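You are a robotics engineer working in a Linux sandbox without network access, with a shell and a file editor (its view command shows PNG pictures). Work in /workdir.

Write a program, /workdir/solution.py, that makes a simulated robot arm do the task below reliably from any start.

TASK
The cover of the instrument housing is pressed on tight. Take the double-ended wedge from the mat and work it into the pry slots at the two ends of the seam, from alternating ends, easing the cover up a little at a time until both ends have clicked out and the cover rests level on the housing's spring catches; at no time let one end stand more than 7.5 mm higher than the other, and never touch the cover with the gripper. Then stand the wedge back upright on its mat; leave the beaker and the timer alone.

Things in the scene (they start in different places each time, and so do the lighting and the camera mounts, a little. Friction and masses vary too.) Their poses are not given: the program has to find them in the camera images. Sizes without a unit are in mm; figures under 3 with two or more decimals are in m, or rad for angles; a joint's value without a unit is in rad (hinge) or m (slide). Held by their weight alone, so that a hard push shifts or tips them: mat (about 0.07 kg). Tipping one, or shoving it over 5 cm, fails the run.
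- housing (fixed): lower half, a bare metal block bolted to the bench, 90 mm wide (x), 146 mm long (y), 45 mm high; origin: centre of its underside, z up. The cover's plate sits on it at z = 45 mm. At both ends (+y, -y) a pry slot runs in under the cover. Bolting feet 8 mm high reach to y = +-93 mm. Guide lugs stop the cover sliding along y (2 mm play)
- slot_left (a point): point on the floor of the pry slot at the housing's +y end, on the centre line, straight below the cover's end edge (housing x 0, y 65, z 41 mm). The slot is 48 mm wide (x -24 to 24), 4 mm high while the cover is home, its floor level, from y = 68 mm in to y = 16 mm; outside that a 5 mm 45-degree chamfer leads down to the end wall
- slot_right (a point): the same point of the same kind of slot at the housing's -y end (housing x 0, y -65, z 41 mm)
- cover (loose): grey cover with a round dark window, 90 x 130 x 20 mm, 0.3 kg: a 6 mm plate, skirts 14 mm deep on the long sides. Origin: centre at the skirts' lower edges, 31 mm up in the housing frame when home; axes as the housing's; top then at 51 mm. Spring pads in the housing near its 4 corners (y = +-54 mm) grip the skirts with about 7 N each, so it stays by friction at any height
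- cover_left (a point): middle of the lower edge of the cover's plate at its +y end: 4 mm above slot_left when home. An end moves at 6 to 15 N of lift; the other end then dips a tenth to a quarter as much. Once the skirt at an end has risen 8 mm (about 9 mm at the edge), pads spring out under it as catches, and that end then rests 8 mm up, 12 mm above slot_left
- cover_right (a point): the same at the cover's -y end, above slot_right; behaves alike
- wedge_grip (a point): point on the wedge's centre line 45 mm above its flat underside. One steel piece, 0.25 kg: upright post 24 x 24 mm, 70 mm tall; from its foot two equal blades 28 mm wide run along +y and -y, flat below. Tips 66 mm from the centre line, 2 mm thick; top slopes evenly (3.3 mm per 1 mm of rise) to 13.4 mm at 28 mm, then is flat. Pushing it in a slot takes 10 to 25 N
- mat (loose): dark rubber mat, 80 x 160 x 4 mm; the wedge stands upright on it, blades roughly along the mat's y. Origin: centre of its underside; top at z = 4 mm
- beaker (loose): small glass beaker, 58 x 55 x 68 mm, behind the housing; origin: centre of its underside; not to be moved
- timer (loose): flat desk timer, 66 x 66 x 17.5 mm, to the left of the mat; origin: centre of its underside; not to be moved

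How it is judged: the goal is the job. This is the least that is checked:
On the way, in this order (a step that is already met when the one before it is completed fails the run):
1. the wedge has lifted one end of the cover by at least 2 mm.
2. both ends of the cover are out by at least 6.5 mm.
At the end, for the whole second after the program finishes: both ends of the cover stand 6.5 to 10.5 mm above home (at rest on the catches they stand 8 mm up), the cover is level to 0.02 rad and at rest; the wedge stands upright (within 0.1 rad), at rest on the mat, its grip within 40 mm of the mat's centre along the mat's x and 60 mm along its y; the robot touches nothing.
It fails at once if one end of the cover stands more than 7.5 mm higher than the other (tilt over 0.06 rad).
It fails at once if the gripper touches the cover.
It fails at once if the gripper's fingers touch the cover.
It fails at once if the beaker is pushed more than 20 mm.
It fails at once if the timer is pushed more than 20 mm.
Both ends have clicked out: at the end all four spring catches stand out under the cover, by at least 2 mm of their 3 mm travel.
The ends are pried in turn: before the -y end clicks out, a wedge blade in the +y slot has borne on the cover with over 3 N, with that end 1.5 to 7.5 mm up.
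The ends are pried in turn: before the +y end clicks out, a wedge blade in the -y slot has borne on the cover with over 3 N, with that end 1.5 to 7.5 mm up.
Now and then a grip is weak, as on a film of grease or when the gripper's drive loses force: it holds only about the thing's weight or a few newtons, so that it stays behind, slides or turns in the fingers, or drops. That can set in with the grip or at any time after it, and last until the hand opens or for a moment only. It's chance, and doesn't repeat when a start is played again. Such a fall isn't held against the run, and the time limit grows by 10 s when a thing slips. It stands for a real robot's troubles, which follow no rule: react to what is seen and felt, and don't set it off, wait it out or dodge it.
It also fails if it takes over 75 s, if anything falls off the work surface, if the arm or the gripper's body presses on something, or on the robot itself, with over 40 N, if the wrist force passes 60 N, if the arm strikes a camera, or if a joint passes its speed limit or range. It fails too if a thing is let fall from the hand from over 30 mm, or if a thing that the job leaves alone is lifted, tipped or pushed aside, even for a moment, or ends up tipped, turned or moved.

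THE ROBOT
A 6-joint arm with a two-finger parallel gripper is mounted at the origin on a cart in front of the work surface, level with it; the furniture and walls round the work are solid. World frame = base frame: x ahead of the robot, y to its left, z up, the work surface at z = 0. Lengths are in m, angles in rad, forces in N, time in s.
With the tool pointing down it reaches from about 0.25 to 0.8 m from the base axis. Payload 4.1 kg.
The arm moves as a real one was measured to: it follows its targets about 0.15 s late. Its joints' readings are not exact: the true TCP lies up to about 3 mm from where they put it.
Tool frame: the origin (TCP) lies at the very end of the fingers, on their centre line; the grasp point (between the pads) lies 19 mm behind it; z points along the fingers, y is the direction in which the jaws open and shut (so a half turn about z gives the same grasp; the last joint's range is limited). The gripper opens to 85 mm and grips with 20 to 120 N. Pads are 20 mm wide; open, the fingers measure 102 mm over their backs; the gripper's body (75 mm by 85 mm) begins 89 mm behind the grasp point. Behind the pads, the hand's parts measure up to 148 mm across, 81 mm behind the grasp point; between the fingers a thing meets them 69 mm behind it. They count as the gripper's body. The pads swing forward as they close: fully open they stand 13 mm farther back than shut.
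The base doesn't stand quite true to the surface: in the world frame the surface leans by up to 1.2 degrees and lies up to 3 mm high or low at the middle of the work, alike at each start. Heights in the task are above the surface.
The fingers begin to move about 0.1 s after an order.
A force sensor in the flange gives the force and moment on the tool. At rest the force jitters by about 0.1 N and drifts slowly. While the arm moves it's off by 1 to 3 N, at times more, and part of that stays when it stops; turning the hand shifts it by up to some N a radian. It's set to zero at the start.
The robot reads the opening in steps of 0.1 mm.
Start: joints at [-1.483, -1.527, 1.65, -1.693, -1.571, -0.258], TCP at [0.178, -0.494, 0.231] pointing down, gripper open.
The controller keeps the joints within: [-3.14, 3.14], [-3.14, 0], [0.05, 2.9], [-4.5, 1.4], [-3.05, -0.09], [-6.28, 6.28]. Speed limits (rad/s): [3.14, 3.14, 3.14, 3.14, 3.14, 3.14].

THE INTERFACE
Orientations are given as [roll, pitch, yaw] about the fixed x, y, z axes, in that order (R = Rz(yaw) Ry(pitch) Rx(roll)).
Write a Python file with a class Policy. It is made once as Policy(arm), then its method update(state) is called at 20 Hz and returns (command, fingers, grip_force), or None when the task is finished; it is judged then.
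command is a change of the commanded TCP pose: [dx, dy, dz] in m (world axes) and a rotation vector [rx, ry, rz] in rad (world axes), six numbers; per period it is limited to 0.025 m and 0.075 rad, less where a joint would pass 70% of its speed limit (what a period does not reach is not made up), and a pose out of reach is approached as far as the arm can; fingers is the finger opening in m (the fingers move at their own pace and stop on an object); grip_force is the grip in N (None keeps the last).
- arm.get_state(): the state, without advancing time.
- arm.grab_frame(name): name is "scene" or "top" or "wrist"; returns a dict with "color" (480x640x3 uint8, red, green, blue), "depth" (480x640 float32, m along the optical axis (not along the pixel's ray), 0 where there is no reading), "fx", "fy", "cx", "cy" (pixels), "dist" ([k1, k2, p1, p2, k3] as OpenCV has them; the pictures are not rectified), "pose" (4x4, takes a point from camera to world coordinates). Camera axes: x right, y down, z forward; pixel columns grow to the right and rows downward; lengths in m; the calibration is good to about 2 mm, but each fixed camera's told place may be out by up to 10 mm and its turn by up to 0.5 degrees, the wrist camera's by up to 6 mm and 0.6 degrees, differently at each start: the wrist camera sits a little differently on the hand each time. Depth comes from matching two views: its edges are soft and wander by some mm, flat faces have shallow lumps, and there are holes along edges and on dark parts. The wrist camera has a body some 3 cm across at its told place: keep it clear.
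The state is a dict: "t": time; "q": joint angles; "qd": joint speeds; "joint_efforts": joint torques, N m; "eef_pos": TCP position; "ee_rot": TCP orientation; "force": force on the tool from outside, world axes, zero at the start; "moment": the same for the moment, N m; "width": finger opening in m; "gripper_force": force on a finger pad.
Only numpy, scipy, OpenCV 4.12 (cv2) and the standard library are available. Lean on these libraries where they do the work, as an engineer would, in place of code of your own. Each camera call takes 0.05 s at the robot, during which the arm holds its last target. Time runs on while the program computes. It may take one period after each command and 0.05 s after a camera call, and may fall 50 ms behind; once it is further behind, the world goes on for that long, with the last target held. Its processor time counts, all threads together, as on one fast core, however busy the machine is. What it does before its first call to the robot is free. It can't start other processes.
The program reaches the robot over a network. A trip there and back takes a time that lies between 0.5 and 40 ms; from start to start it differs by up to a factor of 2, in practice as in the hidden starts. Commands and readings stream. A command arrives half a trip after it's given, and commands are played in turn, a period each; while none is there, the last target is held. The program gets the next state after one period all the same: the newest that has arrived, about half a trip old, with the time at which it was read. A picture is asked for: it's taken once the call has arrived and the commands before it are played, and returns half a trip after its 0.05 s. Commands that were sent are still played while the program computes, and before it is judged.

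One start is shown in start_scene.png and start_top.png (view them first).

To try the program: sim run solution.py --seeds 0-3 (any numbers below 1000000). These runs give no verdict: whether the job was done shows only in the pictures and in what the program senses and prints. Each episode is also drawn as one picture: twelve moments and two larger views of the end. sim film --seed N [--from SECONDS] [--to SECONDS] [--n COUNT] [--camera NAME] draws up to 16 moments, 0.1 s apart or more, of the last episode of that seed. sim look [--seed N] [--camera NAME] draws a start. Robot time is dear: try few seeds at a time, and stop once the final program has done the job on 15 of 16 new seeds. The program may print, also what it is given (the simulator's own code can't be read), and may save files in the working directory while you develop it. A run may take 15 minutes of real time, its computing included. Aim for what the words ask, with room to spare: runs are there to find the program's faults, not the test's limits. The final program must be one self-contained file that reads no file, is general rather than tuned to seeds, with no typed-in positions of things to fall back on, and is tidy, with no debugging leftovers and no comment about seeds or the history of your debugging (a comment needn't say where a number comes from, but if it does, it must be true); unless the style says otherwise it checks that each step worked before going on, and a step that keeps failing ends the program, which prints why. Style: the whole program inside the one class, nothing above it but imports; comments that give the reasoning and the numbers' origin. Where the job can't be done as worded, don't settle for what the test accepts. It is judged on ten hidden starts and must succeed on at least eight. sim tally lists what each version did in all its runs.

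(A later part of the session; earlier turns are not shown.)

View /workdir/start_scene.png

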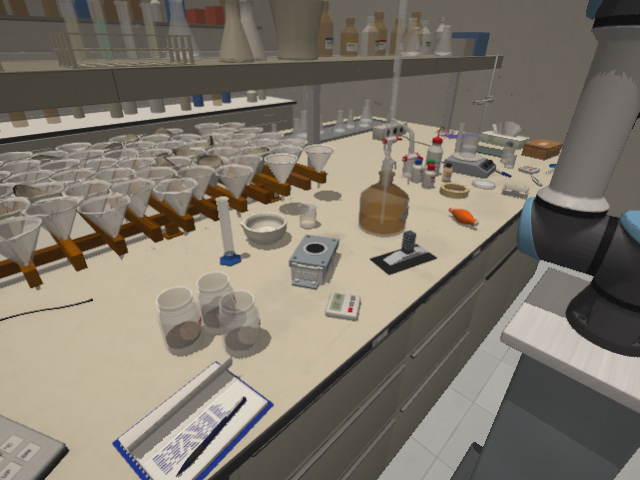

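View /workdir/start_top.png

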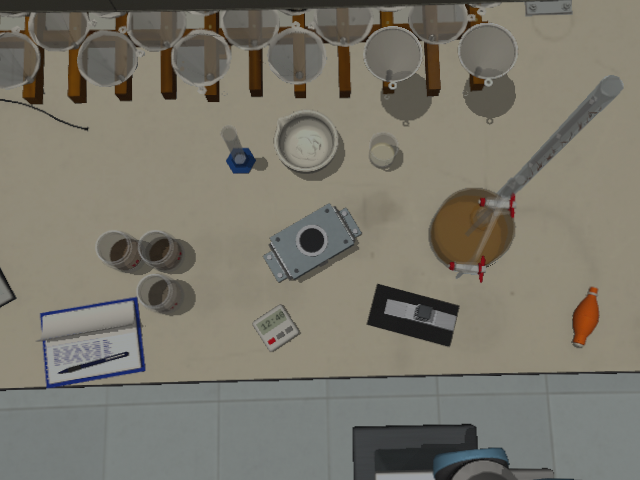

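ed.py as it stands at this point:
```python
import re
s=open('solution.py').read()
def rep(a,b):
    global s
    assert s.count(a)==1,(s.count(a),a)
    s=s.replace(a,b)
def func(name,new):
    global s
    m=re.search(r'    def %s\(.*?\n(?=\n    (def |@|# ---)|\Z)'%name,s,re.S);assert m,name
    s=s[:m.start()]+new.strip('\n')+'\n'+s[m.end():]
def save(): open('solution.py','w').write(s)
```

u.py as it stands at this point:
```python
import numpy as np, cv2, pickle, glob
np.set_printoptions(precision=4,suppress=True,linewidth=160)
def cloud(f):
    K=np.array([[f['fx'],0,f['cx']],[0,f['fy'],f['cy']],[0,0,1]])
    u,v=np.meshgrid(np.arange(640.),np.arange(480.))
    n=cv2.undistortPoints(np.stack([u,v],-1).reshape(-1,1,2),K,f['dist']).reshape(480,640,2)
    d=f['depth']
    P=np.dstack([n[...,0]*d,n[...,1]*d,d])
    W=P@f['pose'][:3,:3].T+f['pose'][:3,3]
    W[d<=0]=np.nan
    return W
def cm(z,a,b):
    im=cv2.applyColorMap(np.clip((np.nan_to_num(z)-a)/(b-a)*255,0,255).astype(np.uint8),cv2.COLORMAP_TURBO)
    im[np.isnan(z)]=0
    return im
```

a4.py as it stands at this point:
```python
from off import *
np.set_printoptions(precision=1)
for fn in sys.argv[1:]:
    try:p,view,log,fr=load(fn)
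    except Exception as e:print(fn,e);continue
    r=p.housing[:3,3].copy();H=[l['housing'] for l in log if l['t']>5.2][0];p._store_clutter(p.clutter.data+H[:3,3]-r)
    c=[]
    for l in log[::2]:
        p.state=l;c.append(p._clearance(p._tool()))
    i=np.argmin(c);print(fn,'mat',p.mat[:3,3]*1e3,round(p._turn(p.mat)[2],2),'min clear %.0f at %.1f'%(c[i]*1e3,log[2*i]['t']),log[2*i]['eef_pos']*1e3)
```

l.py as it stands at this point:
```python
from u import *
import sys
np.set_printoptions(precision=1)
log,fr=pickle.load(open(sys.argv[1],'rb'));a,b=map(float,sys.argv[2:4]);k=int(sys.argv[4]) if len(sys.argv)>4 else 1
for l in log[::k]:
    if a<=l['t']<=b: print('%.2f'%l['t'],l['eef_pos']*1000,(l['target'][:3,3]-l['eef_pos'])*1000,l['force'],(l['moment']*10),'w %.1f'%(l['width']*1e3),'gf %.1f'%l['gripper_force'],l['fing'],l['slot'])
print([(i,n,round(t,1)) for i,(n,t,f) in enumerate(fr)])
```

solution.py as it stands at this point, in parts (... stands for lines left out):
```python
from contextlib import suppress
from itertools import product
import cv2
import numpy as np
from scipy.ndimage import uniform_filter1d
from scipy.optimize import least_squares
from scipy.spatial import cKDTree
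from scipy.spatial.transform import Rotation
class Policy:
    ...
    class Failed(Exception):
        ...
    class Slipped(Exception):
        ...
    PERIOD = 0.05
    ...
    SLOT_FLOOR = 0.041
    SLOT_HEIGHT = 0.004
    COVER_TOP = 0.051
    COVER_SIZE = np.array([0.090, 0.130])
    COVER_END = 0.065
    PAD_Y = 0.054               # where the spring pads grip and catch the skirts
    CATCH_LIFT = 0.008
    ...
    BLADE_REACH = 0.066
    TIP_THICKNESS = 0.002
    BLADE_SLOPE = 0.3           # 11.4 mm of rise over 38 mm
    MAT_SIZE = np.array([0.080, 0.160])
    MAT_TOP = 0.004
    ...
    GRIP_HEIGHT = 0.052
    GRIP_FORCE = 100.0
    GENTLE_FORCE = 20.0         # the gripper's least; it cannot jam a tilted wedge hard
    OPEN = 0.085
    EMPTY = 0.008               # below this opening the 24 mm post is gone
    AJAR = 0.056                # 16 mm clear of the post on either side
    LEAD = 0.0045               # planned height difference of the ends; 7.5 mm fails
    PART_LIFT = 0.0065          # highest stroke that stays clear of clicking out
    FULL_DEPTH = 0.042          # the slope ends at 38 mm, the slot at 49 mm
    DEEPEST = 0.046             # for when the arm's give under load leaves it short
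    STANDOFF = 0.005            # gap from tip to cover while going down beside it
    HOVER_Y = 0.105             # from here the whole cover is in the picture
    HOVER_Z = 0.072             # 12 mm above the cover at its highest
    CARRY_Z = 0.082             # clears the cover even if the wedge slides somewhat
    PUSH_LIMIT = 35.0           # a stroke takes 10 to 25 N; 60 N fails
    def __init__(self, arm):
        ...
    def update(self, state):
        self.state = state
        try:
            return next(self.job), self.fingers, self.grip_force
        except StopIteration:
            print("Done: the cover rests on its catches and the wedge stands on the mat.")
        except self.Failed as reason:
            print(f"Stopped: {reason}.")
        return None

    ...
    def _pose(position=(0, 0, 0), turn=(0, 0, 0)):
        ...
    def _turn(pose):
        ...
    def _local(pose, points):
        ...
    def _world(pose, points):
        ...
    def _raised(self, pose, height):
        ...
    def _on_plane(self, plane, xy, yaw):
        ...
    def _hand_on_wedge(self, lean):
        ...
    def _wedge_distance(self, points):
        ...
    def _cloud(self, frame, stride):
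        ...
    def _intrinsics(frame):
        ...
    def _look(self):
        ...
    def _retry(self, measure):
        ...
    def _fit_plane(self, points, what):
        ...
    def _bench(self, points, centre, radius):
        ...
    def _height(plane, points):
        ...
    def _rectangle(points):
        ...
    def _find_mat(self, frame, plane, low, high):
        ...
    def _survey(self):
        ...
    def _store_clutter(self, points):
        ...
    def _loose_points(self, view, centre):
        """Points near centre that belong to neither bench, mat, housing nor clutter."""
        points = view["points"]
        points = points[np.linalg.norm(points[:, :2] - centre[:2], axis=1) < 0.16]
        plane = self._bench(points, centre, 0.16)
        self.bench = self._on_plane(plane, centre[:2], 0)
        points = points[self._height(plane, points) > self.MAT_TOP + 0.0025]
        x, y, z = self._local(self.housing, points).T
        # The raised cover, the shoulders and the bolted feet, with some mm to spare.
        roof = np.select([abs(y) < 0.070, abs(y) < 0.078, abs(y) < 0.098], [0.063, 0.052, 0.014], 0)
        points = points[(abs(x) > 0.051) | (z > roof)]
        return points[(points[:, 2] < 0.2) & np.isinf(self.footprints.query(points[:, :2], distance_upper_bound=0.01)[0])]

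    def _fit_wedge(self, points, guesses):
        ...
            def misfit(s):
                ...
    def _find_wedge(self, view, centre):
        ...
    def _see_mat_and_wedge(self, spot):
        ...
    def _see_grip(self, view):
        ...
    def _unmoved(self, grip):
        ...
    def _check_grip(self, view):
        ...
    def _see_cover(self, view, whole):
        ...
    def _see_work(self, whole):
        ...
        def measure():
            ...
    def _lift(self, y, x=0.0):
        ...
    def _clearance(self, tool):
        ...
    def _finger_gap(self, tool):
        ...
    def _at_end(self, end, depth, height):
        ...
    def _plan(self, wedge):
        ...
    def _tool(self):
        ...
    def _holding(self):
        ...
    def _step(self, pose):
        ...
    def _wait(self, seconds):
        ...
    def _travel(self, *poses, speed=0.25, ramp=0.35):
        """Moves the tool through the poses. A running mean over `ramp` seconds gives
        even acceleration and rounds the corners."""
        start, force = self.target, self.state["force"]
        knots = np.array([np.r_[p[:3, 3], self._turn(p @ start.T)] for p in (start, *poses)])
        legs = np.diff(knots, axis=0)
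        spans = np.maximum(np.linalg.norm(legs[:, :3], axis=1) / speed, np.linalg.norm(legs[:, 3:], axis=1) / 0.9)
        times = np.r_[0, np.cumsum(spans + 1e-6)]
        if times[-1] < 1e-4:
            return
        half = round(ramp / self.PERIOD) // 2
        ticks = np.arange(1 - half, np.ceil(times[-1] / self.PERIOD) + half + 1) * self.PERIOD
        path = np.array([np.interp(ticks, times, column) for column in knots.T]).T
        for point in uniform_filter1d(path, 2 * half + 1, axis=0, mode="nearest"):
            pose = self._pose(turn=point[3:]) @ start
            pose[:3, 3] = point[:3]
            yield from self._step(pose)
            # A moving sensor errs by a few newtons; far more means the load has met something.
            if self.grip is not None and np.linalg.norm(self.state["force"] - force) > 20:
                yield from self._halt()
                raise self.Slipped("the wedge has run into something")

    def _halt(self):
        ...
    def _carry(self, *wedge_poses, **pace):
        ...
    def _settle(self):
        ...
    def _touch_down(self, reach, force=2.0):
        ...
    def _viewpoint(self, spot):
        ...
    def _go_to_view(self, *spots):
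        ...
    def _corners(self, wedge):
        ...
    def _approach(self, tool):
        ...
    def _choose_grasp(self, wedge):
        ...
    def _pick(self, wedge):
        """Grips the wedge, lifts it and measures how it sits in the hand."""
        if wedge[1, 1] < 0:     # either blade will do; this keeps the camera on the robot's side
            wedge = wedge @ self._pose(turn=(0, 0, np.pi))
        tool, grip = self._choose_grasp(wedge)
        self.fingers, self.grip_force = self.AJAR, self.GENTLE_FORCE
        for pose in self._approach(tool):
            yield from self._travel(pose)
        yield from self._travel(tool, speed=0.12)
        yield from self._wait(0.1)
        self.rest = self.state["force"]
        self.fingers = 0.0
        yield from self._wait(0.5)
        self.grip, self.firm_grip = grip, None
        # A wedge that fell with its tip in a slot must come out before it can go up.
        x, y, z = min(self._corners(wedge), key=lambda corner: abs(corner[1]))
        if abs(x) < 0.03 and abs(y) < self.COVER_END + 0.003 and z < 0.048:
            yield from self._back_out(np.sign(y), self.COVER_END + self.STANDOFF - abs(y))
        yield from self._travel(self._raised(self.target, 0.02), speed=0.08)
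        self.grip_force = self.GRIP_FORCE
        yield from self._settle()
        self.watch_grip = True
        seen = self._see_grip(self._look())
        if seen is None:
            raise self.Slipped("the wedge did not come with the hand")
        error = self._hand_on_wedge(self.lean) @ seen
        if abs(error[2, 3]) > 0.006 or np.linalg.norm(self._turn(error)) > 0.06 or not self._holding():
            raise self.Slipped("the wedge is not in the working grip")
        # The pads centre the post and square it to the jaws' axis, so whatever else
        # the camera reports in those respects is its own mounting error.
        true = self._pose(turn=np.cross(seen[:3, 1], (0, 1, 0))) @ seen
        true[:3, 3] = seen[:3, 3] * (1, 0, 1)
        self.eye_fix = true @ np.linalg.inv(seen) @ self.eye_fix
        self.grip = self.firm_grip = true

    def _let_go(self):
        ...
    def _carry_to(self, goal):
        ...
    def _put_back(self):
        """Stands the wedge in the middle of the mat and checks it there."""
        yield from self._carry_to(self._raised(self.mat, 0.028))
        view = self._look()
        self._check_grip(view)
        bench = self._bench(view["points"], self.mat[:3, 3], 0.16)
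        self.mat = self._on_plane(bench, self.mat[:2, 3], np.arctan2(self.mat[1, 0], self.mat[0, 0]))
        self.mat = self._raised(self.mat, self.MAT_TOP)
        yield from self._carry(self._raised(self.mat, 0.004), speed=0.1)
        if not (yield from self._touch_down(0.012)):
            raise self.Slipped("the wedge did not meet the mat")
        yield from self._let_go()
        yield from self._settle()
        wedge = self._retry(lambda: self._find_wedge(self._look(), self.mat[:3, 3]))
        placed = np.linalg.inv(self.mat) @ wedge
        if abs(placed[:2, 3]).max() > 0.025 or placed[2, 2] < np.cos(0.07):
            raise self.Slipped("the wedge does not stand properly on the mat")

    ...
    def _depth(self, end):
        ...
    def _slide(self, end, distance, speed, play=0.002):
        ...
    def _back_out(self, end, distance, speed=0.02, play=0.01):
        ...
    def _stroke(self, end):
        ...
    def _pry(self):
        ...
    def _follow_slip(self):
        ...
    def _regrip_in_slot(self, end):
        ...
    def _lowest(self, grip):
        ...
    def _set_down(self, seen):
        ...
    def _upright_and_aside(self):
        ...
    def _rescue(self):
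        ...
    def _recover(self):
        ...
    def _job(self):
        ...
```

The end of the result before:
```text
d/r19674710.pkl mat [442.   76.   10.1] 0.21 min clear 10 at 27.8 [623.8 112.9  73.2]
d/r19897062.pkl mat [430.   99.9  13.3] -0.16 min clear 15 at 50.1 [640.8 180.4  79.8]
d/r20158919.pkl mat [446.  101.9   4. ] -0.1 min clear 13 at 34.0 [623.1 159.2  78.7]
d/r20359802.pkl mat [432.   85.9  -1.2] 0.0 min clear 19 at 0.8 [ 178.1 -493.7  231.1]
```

```bash
cd /workdir; python3 - <<'E'
from ed import *
rep("self._turn(p @ start.T)","self._turn(p @ np.linalg.inv(start))")
rep("""        return points[(points[:, 2] < 0.2) & np.isinf(self.footprints.query(points[:, :2], distance_upper_bound=0.01)[0])]
""","""        apart = np.isinf(self.footprints.query(points[:, :2], distance_upper_bound=0.01)[0])
        return points[apart & (points[:, 2] < 0.2)]
""")
rep("""            print("Done: the cover rests on its catches and the wedge stands on the mat.")
""","""            left, right = (1000 * self._lift(end * self.COVER_END) for end in (1, -1))
            print(f"Done: the cover's ends rest {left:.1f} and {right:.1f} mm up and the wedge stands on the mat.")
""")
rep("""        if abs(error[2, 3]) > 0.006 or""","""        # Any other grip, slipped or taken at an angle, is put right by standing the wedge down.
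        if abs(error[2, 3]) > 0.006 or""")
rep("""        if abs(placed[:2, 3]).max() > 0.025 or placed[2, 2] < np.cos(0.07):
""","""        if abs(placed[:2, 3]).max() > 0.025 or placed[2, 2] < np.cos(0.07):     # 40 mm and 0.1 rad are allowed
""")
save()
E
cat solution.py wrap.py > dev.py; sim run dev.py --seeds 21; sim run dev.py --seeds 9-10 | grep -v "   in  "
```

```text
seed 21: ran (48.78 s, 0.79 s of it while the program computed)
  peaks (forces smoothed over 0.04 s; joint_speed as a share of its limit): {'wrist_N': 36.41, 'joint_speed': 0.56}
  printed:
      4.5 cover 1 +-0.02 -0.02 roll -0.29 H [579.16 272.68   4.31] [ 0.75 -0.23 17.24] bias 0.13
      6.0 wedge (array([450.89, 109.19,   5.4 ]), array([ 0.97, -0.21, 13.4 ])) mat [453.97 125.92  12.73] 0.1
      6.0 lean -8.0 {1: 0, -1: 0} clear [26.99 43.72 21.46 50.39]
      6.0 grasp lean -8.0 clear 27 fing 108 wedge in H [-170.93 -118.12    3.55]
      9.1    grip [ 0.27 -0.47 -0.49] [-0.16  0.11 -0.05]
     11.2 cover 1 +-0.04 --0.04 roll -0.04 H [579.75 273.61   4.13] [ 0.88 -0.21 16.92] bias 0.13
     14.7   in   1 +1.48 --0.11 roll -0.06 H [579.75 273.61   4.17] [ 0.81 -0.22 16.91] depth 18.6
     15.4   in   1 +3.56 --0.07 roll -0.08 H [579.75 273.61   4.19] [ 0.83 -0.21 16.91] depth 25.4
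     18.7 cover -1 +3.45 --0.12 roll -0.03 H [578.55 270.73   4.61] [ 0.86 -0.13 17.31] bias 0.13
     22.6   in   -1 +2.72 -4.47 roll -0.01 H [578.55 270.73   4.67] [ 0.9  -0.12 17.31] depth 27.8
     23.2   in   -1 +2.43 -6.41 roll -0.07 H [578.55 270.73   4.61] [ 0.9  -0.11 17.31] depth 34.0
     26.8 cover 1 +2.22 -6.27 roll -0.20 H [579.42 273.92   4.13] [ 0.89 -0.2  16.83] bias 0.13
     31.3   in   1 +9.46 -5.15 roll -0.20 H [579.42 273.92   4.21] [ 0.89 -0.2  16.82] depth 42.0
     35.0 cover -1 +8.35 -5.12 roll -0.20 H [578.38 270.71   4.61] [ 0.88 -0.13 16.75] bias 0.13
     39.5   in   -1 +7.93 -9.30 roll -0.01 H [578.38 270.71   4.56] [ 0.88 -0.13 16.75] depth 42.0
     42.4 cover -1 +8.01 -7.97 roll 0.02 H [578.14 273.46   4.63] [ 0.86 -0.11 17.08] bias 0.13
     47.2 wedge (array([442.44, 118.79,   5.61]), array([1.12, 0.37, 6.22])) mat [443.2  118.64   5.79] 0.1
    Done: the cover's ends rest 8.0 and 8.0 mm up and the wedge stands on the mat.
    d/r20607613.pkl
seed 21 drawn, picture: /workdir/pics/film_20_21.png
1 run
seed 9: ran (50.05 s, 0.83 s of it while the program computed)
  peaks (forces smoothed over 0.04 s; joint_speed as a share of its limit): {'wrist_N': 43.58, 'joint_speed': 0.58}
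  printed:
      4.6 cover 1 +0.06 --0.06 roll -0.15 H [583.19 254.67   5.61] [ 0.57  0.02 32.82] bias -0.05
      6.1 wedge (array([425.36, 112.46,   6.48]), array([ 0.72, -0.08, -4.76])) mat [439.99 105.95   6.34] -0.26
      6.1 lean 12.0 {1: 0, -1: 0} clear [27.95 11.51 19.18 19.9 ]
      6.1 grasp lean 12.0 clear 28 fing 126 wedge in H [-209.71  -33.97    1.7 ]
      9.3    grip [ 2.11  1.7  -0.5 ] [-0.03  0.44  0.2 ]
     11.7 cover 1 +0.05 --0.00 roll 0.15 H [583.98 253.85   5.6 ] [ 0.48 -0.01 32.54] bias -0.05
     19.2 cover -1 +3.62 --0.15 roll 0.01 H [585.32 251.51   5.45] [ 0.48  0.04 32.22] bias -0.05
     27.4 cover 1 +2.38 -6.17 roll -0.03 H [583.57 254.69   5.62] [ 0.49 -0.03 32.76] bias -0.05
     35.7 cover -1 +8.36 -5.02 roll -0.31 H [584.99 251.75   5.46] [ 0.47  0.04 32.45] bias -0.05
     43.1 cover -1 +7.98 -7.99 roll 0.02 H [583.24 253.75   5.45] [ 0.48  0.03 32.32] bias -0.05
     48.4 wedge (array([426.43, 101.29,   6.64]), array([  1.08,   0.49, -15.37])) mat [427.09 102.39   6.64] -0.26
    Done: the cover's ends rest 8.0 and 8.0 mm up and the wedge stands on the mat.
    d/r20773096.pkl
seed 10: ran (49.03 s, 1.12 s of it while the program computed)
  peaks (forces smoothed over 0.04 s; joint_speed as a share of its limit): {'wrist_N': 34.54, 'joint_speed': 0.58}
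  printed:
      4.9 cover 1 +0.04 --0.04 roll -0.36 H [591.59 242.54  -0.03] [ 0.1  -0.21 18.62] bias 0.13
      6.3 wedge (array([442.9 , 139.74,   1.79]), array([-0.1 , -0.31,  9.73])) mat [436.   141.92   2.  ] -0.1
      6.3 lean -4.0 {1: 0, -1: 0} clear [68.17 71.22 27.44 27.15]
      6.3 grasp lean -4.0 clear 68 fing 108 wedge in H [-173.72  -49.96    2.56]
      9.3    grip [ 0.63 -3.79 -0.79] [ 0.03  0.11 -0.06]
     11.3 cover 1 +-0.06 -0.17 roll -0.10 H [592.53 248.95   0.72] [ 0.08 -0.4  18.78] bias 0.13
     18.8 cover -1 +3.78 --0.12 roll 0.01 H [591.82 246.13  -1.54] [ 0.08 -0.31 18.58] bias 0.13
     26.9 cover 1 +2.68 -6.27 roll 0.09 H [592.12 249.25   0.81] [ 0.1  -0.41 18.35] bias 0.13
     35.1 cover -1 +8.42 -5.45 roll -0.09 H [591.2  246.37  -1.56] [ 0.09 -0.32 18.4 ] bias 0.13
     42.5 cover -1 +8.06 -8.05 roll 0.03 H [590.34 249.1   -1.61] [ 0.08 -0.32 18.02] bias 0.13
     47.4 wedge (array([440.38, 131.06,   1.47]), array([-0.03, -0.22, -5.99])) mat [440.55 131.17   1.57] -0.1
    Done: the cover's ends rest 8.1 and 8.1 mm up and the wedge stands on the mat.
    d/r20773101.pkl
seed 9 drawn, picture: /workdir/pics/film_22_9.png
seed 10 drawn, picture: /workdir/pics/film_22_10.png
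2 run
```

```bash
cd /workdir; cat > a5.py <<'E'
from u import *
import sys
np.set_printoptions(precision=1)
for fn in sys.argv[1:]:
    log,fr=pickle.load(open(fn,'rb'));F=np.array([l['force'] for l in log]);t=np.array([l['t'] for l in log])
    b=np.median(F[t>9],axis=0);n=np.linalg.norm(F-b,axis=1);n[t<6]=0
    print(fn,b)
    for _ in range(5):
        i=n.argmax();print('  %.1f'%t[i],round(n[i],1),F[i]-b,log[i]['slot']);n[abs(t-t[i])<2]=0
E
python3 a5.py d/r20773096.pkl d/r20607613.pkl d/r20773101.pkl; python3 a4.py d/r20773096.pkl d/r20607613.pkl d/r20773101.pkl
```

```text
d/r20773096.pkl [-2.9 -2.1 -2.8]
  47.0 48.5 [-15.9  -0.9  45.8] 0
  15.2 23.6 [-12.1  19.2   6.8] 1
  30.8 21.9 [-11.4  17.3   7.2] 1
  23.3 17.2 [  9.1 -14.6   0.7] -1
  39.8 13.5 [  7.2 -11.4   1. ] -1
d/r20607613.pkl [ 0.1 -1.8 -1.9]
  45.7 39.8 [-16.4  -1.7  36.2] 0
  14.8 21.7 [-6.2 20.5  3.4] 1
  8.1 21.2 [-6.2  7.5 18.8] 0
  30.2 18.6 [-5.2 17.7  2.3] 1
  22.1 18.0 [  5.1 -17.3   1.6] -1
d/r20773101.pkl [ 2.4  1.3 -2.2]
  46.0 40.2 [-15.5  -3.9  36.9] 0
  15.0 16.4 [-5.2 15.5  0.5] 1
  22.2 14.8 [  4.3 -14.    2.1] -1
  30.4 13.6 [-4.7 12.7  1. ] 1
  39.1 12.5 [  3.1 -11.6   3.5] -1
d/r20773096.pkl mat [440.  106.    6.3] -0.26 min clear 12 at 20.7 [652.5 132.6  80. ]
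d/r20607613.pkl mat [454.  125.9  12.7] 0.1 min clear -26 at 1.8 [ 258.5 -305.   206.4]
d/r20773101.pkl mat [436.  141.9   2. ] -0.1 min clear -5 at 1.7 [ 189.  -465.4  227. ]
```

```bash
cd /workdir; python3 l.py d/r20773096.pkl 45.6 47.5 | cut -c1-130
```

```text
45.64 [421.1 103.9  68.5] [ 0.1 -0.1 -4.1] [-4.1 -1.1 -2.3] [-1.5 -5.1 -0.9] w 19.7 gf 104.7 0.0 0
45.69 [421.1 103.9  68.2] [ 0.1 -0.1 -6.7] [-4.4 -1.2 -2.1] [-1.5 -5.2 -0.9] w 19.7 gf 104.7 0.0 0
45.74 [421.2 103.9  67.5] [ 0.1 -0.2 -9.4] [-4.1 -1.2 -2.3] [-1.5 -5.2 -1. ] w 19.7 gf 104.7 0.0 0
45.79 [421.2 103.8  66.1] [  0.1  -0.2 -11.5] [-4.5 -1.4 -2. ] [-1.5 -5.2 -1. ] w 19.7 gf 104.7 0.0 0
45.84 [421.1 103.8  64.2] [  0.1  -0.3 -13. ] [-4.9 -0.9 -2.5] [-1.4 -5.  -0.9] w 19.7 gf 104.7 0.0 0
45.89 [421.2 103.7  61.6] [  0.1  -0.3 -13.2] [-4.7 -1.1 -2.4] [-1.5 -5.3 -1. ] w 19.7 gf 104.7 0.0 0
45.94 [421.2 103.7  58.7] [  0.1  -0.3 -12.2] [-4.5 -1.2 -2.3] [-1.6 -5.3 -1. ] w 19.7 gf 104.7 0.0 0
45.99 [421.1 103.6  55.5] [  0.1  -0.2 -10.4] [-4.6 -1.6 -2.6] [-1.5 -5.3 -0.9] w 19.7 gf 104.7 0.0 0
46.04 [421.1 103.6  52.5] [ 0.1 -0.2 -8. ] [-4.4 -1.5 -2.6] [-1.7 -5.3 -1. ] w 19.7 gf 104.7 0.0 0
46.09 [421.1 103.5  49.9] [ 0.2 -0.1 -5.4] [-5.2 -1.3 -3. ] [-1.7 -5.4 -1. ] w 19.7 gf 104.7 0.0 0
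46.14 [421.  103.5  47.8] [ 0.2 -0.1 -3.3] [-4.7 -0.7 -2.7] [-1.8 -5.3 -1. ] w 19.7 gf 104.7 0.0 0
46.19 [421.  103.4  46.3] [ 0.2 -0.  -1.8] [-5.2 -0.8 -3.1] [-1.8 -5.3 -0.8] w 19.7 gf 104.6 0.0 0
46.24 [421.  103.4  45.4] [ 0.2 -0.  -0.8] [-4.9 -0.5 -2.8] [-1.8 -5.3 -0.9] w 19.7 gf 104.6 0.0 0
46.29 [421.  103.4  44.9] [ 0.2  0.  -0.4] [-5.  -0.5 -2.7] [-1.7 -5.3 -1. ] w 19.7 gf 104.6 0.0 0
46.34 [421.  103.4  44.7] [ 0.2  0.  -0.1] [-4.8 -0.8 -2.5] [-1.8 -5.2 -1. ] w 19.7 gf 104.7 0.0 0
46.39 [421.1 103.4  44.5] [ 0.2  0.  -0.7] [-4.8 -0.9 -2.7] [-1.8 -5.3 -1. ] w 19.7 gf 104.7 0.0 0
46.44 [421.1 103.4  44.5] [ 0.2  0.  -1.3] [-5.1 -1.1 -2.6] [-1.7 -5.3 -1. ] w 19.7 gf 104.7 0.0 0
46.49 [421.1 103.4  44.4] [ 0.1 -0.  -2. ] [-5.  -0.7 -2.2] [-1.7 -5.2 -1. ] w 19.7 gf 104.7 0.0 0
46.54 [421.1 103.4  44.2] [ 0.1  0.  -2.4] [-4.7 -1.1 -2.2] [-1.6 -5.3 -1. ] w 19.7 gf 104.7 0.0 0
46.59 [421.1 103.4  43.7] [ 0.1  0.  -2.7] [-4.6 -1.1 -2.3] [-1.8 -5.2 -0.9] w 19.7 gf 104.7 0.0 0
46.64 [421.1 103.4  43.1] [ 0.1  0.  -2.8] [-5.  -1.2 -2.4] [-1.7 -5.3 -1.1] w 19.7 gf 104.7 0.0 0
46.69 [421.1 103.4  42.5] [ 0.1  0.  -2.9] [-5.  -1.1 -2.6] [-1.7 -5.2 -1. ] w 19.7 gf 104.7 0.0 0
46.74 [421.1 103.4  41.8] [ 0.2  0.  -2.9] [-4.7 -0.8 -2.5] [-1.6 -5.2 -1. ] w 19.7 gf 104.7 0.0 0
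46.79 [421.1 103.4  41.2] [ 0.2  0.  -2.9] [-4.8 -1.2 -2.7] [-1.6 -5.3 -1. ] w 19.7 gf 104.7 0.0 0
46.84 [421.1 103.4  40.5] [ 0.1  0.  -2.9] [-5.  -1.1 -3.1] [-1.7 -5.2 -1.1] w 19.7 gf 104.7 0.0 0
46.89 [421.3 103.3  40.2] [0. 0. 0.] [-12.3  -2.3  25.5] [ 1.4 32.1  0.5] w 19.7 gf 107.6 0.0 0
46.94 [421.5 103.3  40.1] [-0.2  0.   0.1] [-17.1  -3.1  42.3] [ 2.9 56.3  1.8] w 19.7 gf 109.4 0.056 0
46.99 [421.6 103.3  40.1] [-0.3  0.1  0.1] [-18.8  -2.9  43. ] [ 3.3 60.5  2.2] w 19.7 gf 109.8 0.056 0
47.04 [421.5 103.3  40.2] [-0.1  0.  -0. ] [-13.8  -2.1  23.1] [ 1.4 35.6  0.8] w 19.7 gf 107.7 0.056 0
47.09 [421.4 103.3  40.2] [-0.1  0.   0. ] [-3.9 -1.5 -3.1] [-2.1 -6.6 -1. ] w 22.3 gf 43.6 0.056 0
47.14 [421.3 103.3  40. ] [-0.  -0.   0.2] [-4.6 -1.1  0.4] [-1.2 -3.5 -0.9] w 29.3 gf 0.0 0.056 0
47.19 [421.3 103.3  40.1] [-0.   0.   0.1] [-4.6 -1.1  0.6] [-1.2 -3.6 -1. ] w 36.8 gf 0.0 0.056 0
47.24 [421.3 103.3  40.1] [-0.   0.   0.1] [-4.7 -1.3  0.4] [-1.3 -3.6 -0.9] w 44.4 gf 0.0 0.056 0
47.29 [421.4 103.3  40.2] [-0.  0.  0.] [-4.8 -1.   0.6] [-1.1 -3.6 -1. ] w 51.9 gf 0.0 0.056 0
47.34 [421.3 103.3  40.2] [-0.  0.  0.] [-4.6 -0.9  0.3] [-1.2 -3.5 -0.9] w 55.8 gf 0.0 0.056 0
47.39 [421.3 103.3  40.2] [ 0.2 -0.1  1. ] [-4.8 -1.2  0.4] [-1.2 -3.6 -0.9] w 55.9 gf 0.0 0.056 0
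47.44 [421.3 103.3  40.2] [ 0.6 -0.2  3.1] [-4.7 -0.9  0.4] [-1.3 -3.6 -1. ] w 55.9 gf 0.0 0.056 0
47.49 [421.3 103.3  40.3] [ 1.3 -0.4  6.2] [-4.6 -1.2  0.2] [-1.1 -3.6 -0.9] w 55.9 gf 0.0 0.056 0
[(0, 'wrist', 0.0), (1, 'top', 0.0), (2, 'scene', 0.0), (3, 'wrist', 4.6), (4, 'wrist', 6.1), (5, 'wrist', 40.2), (6, 'wrist', 42.
```

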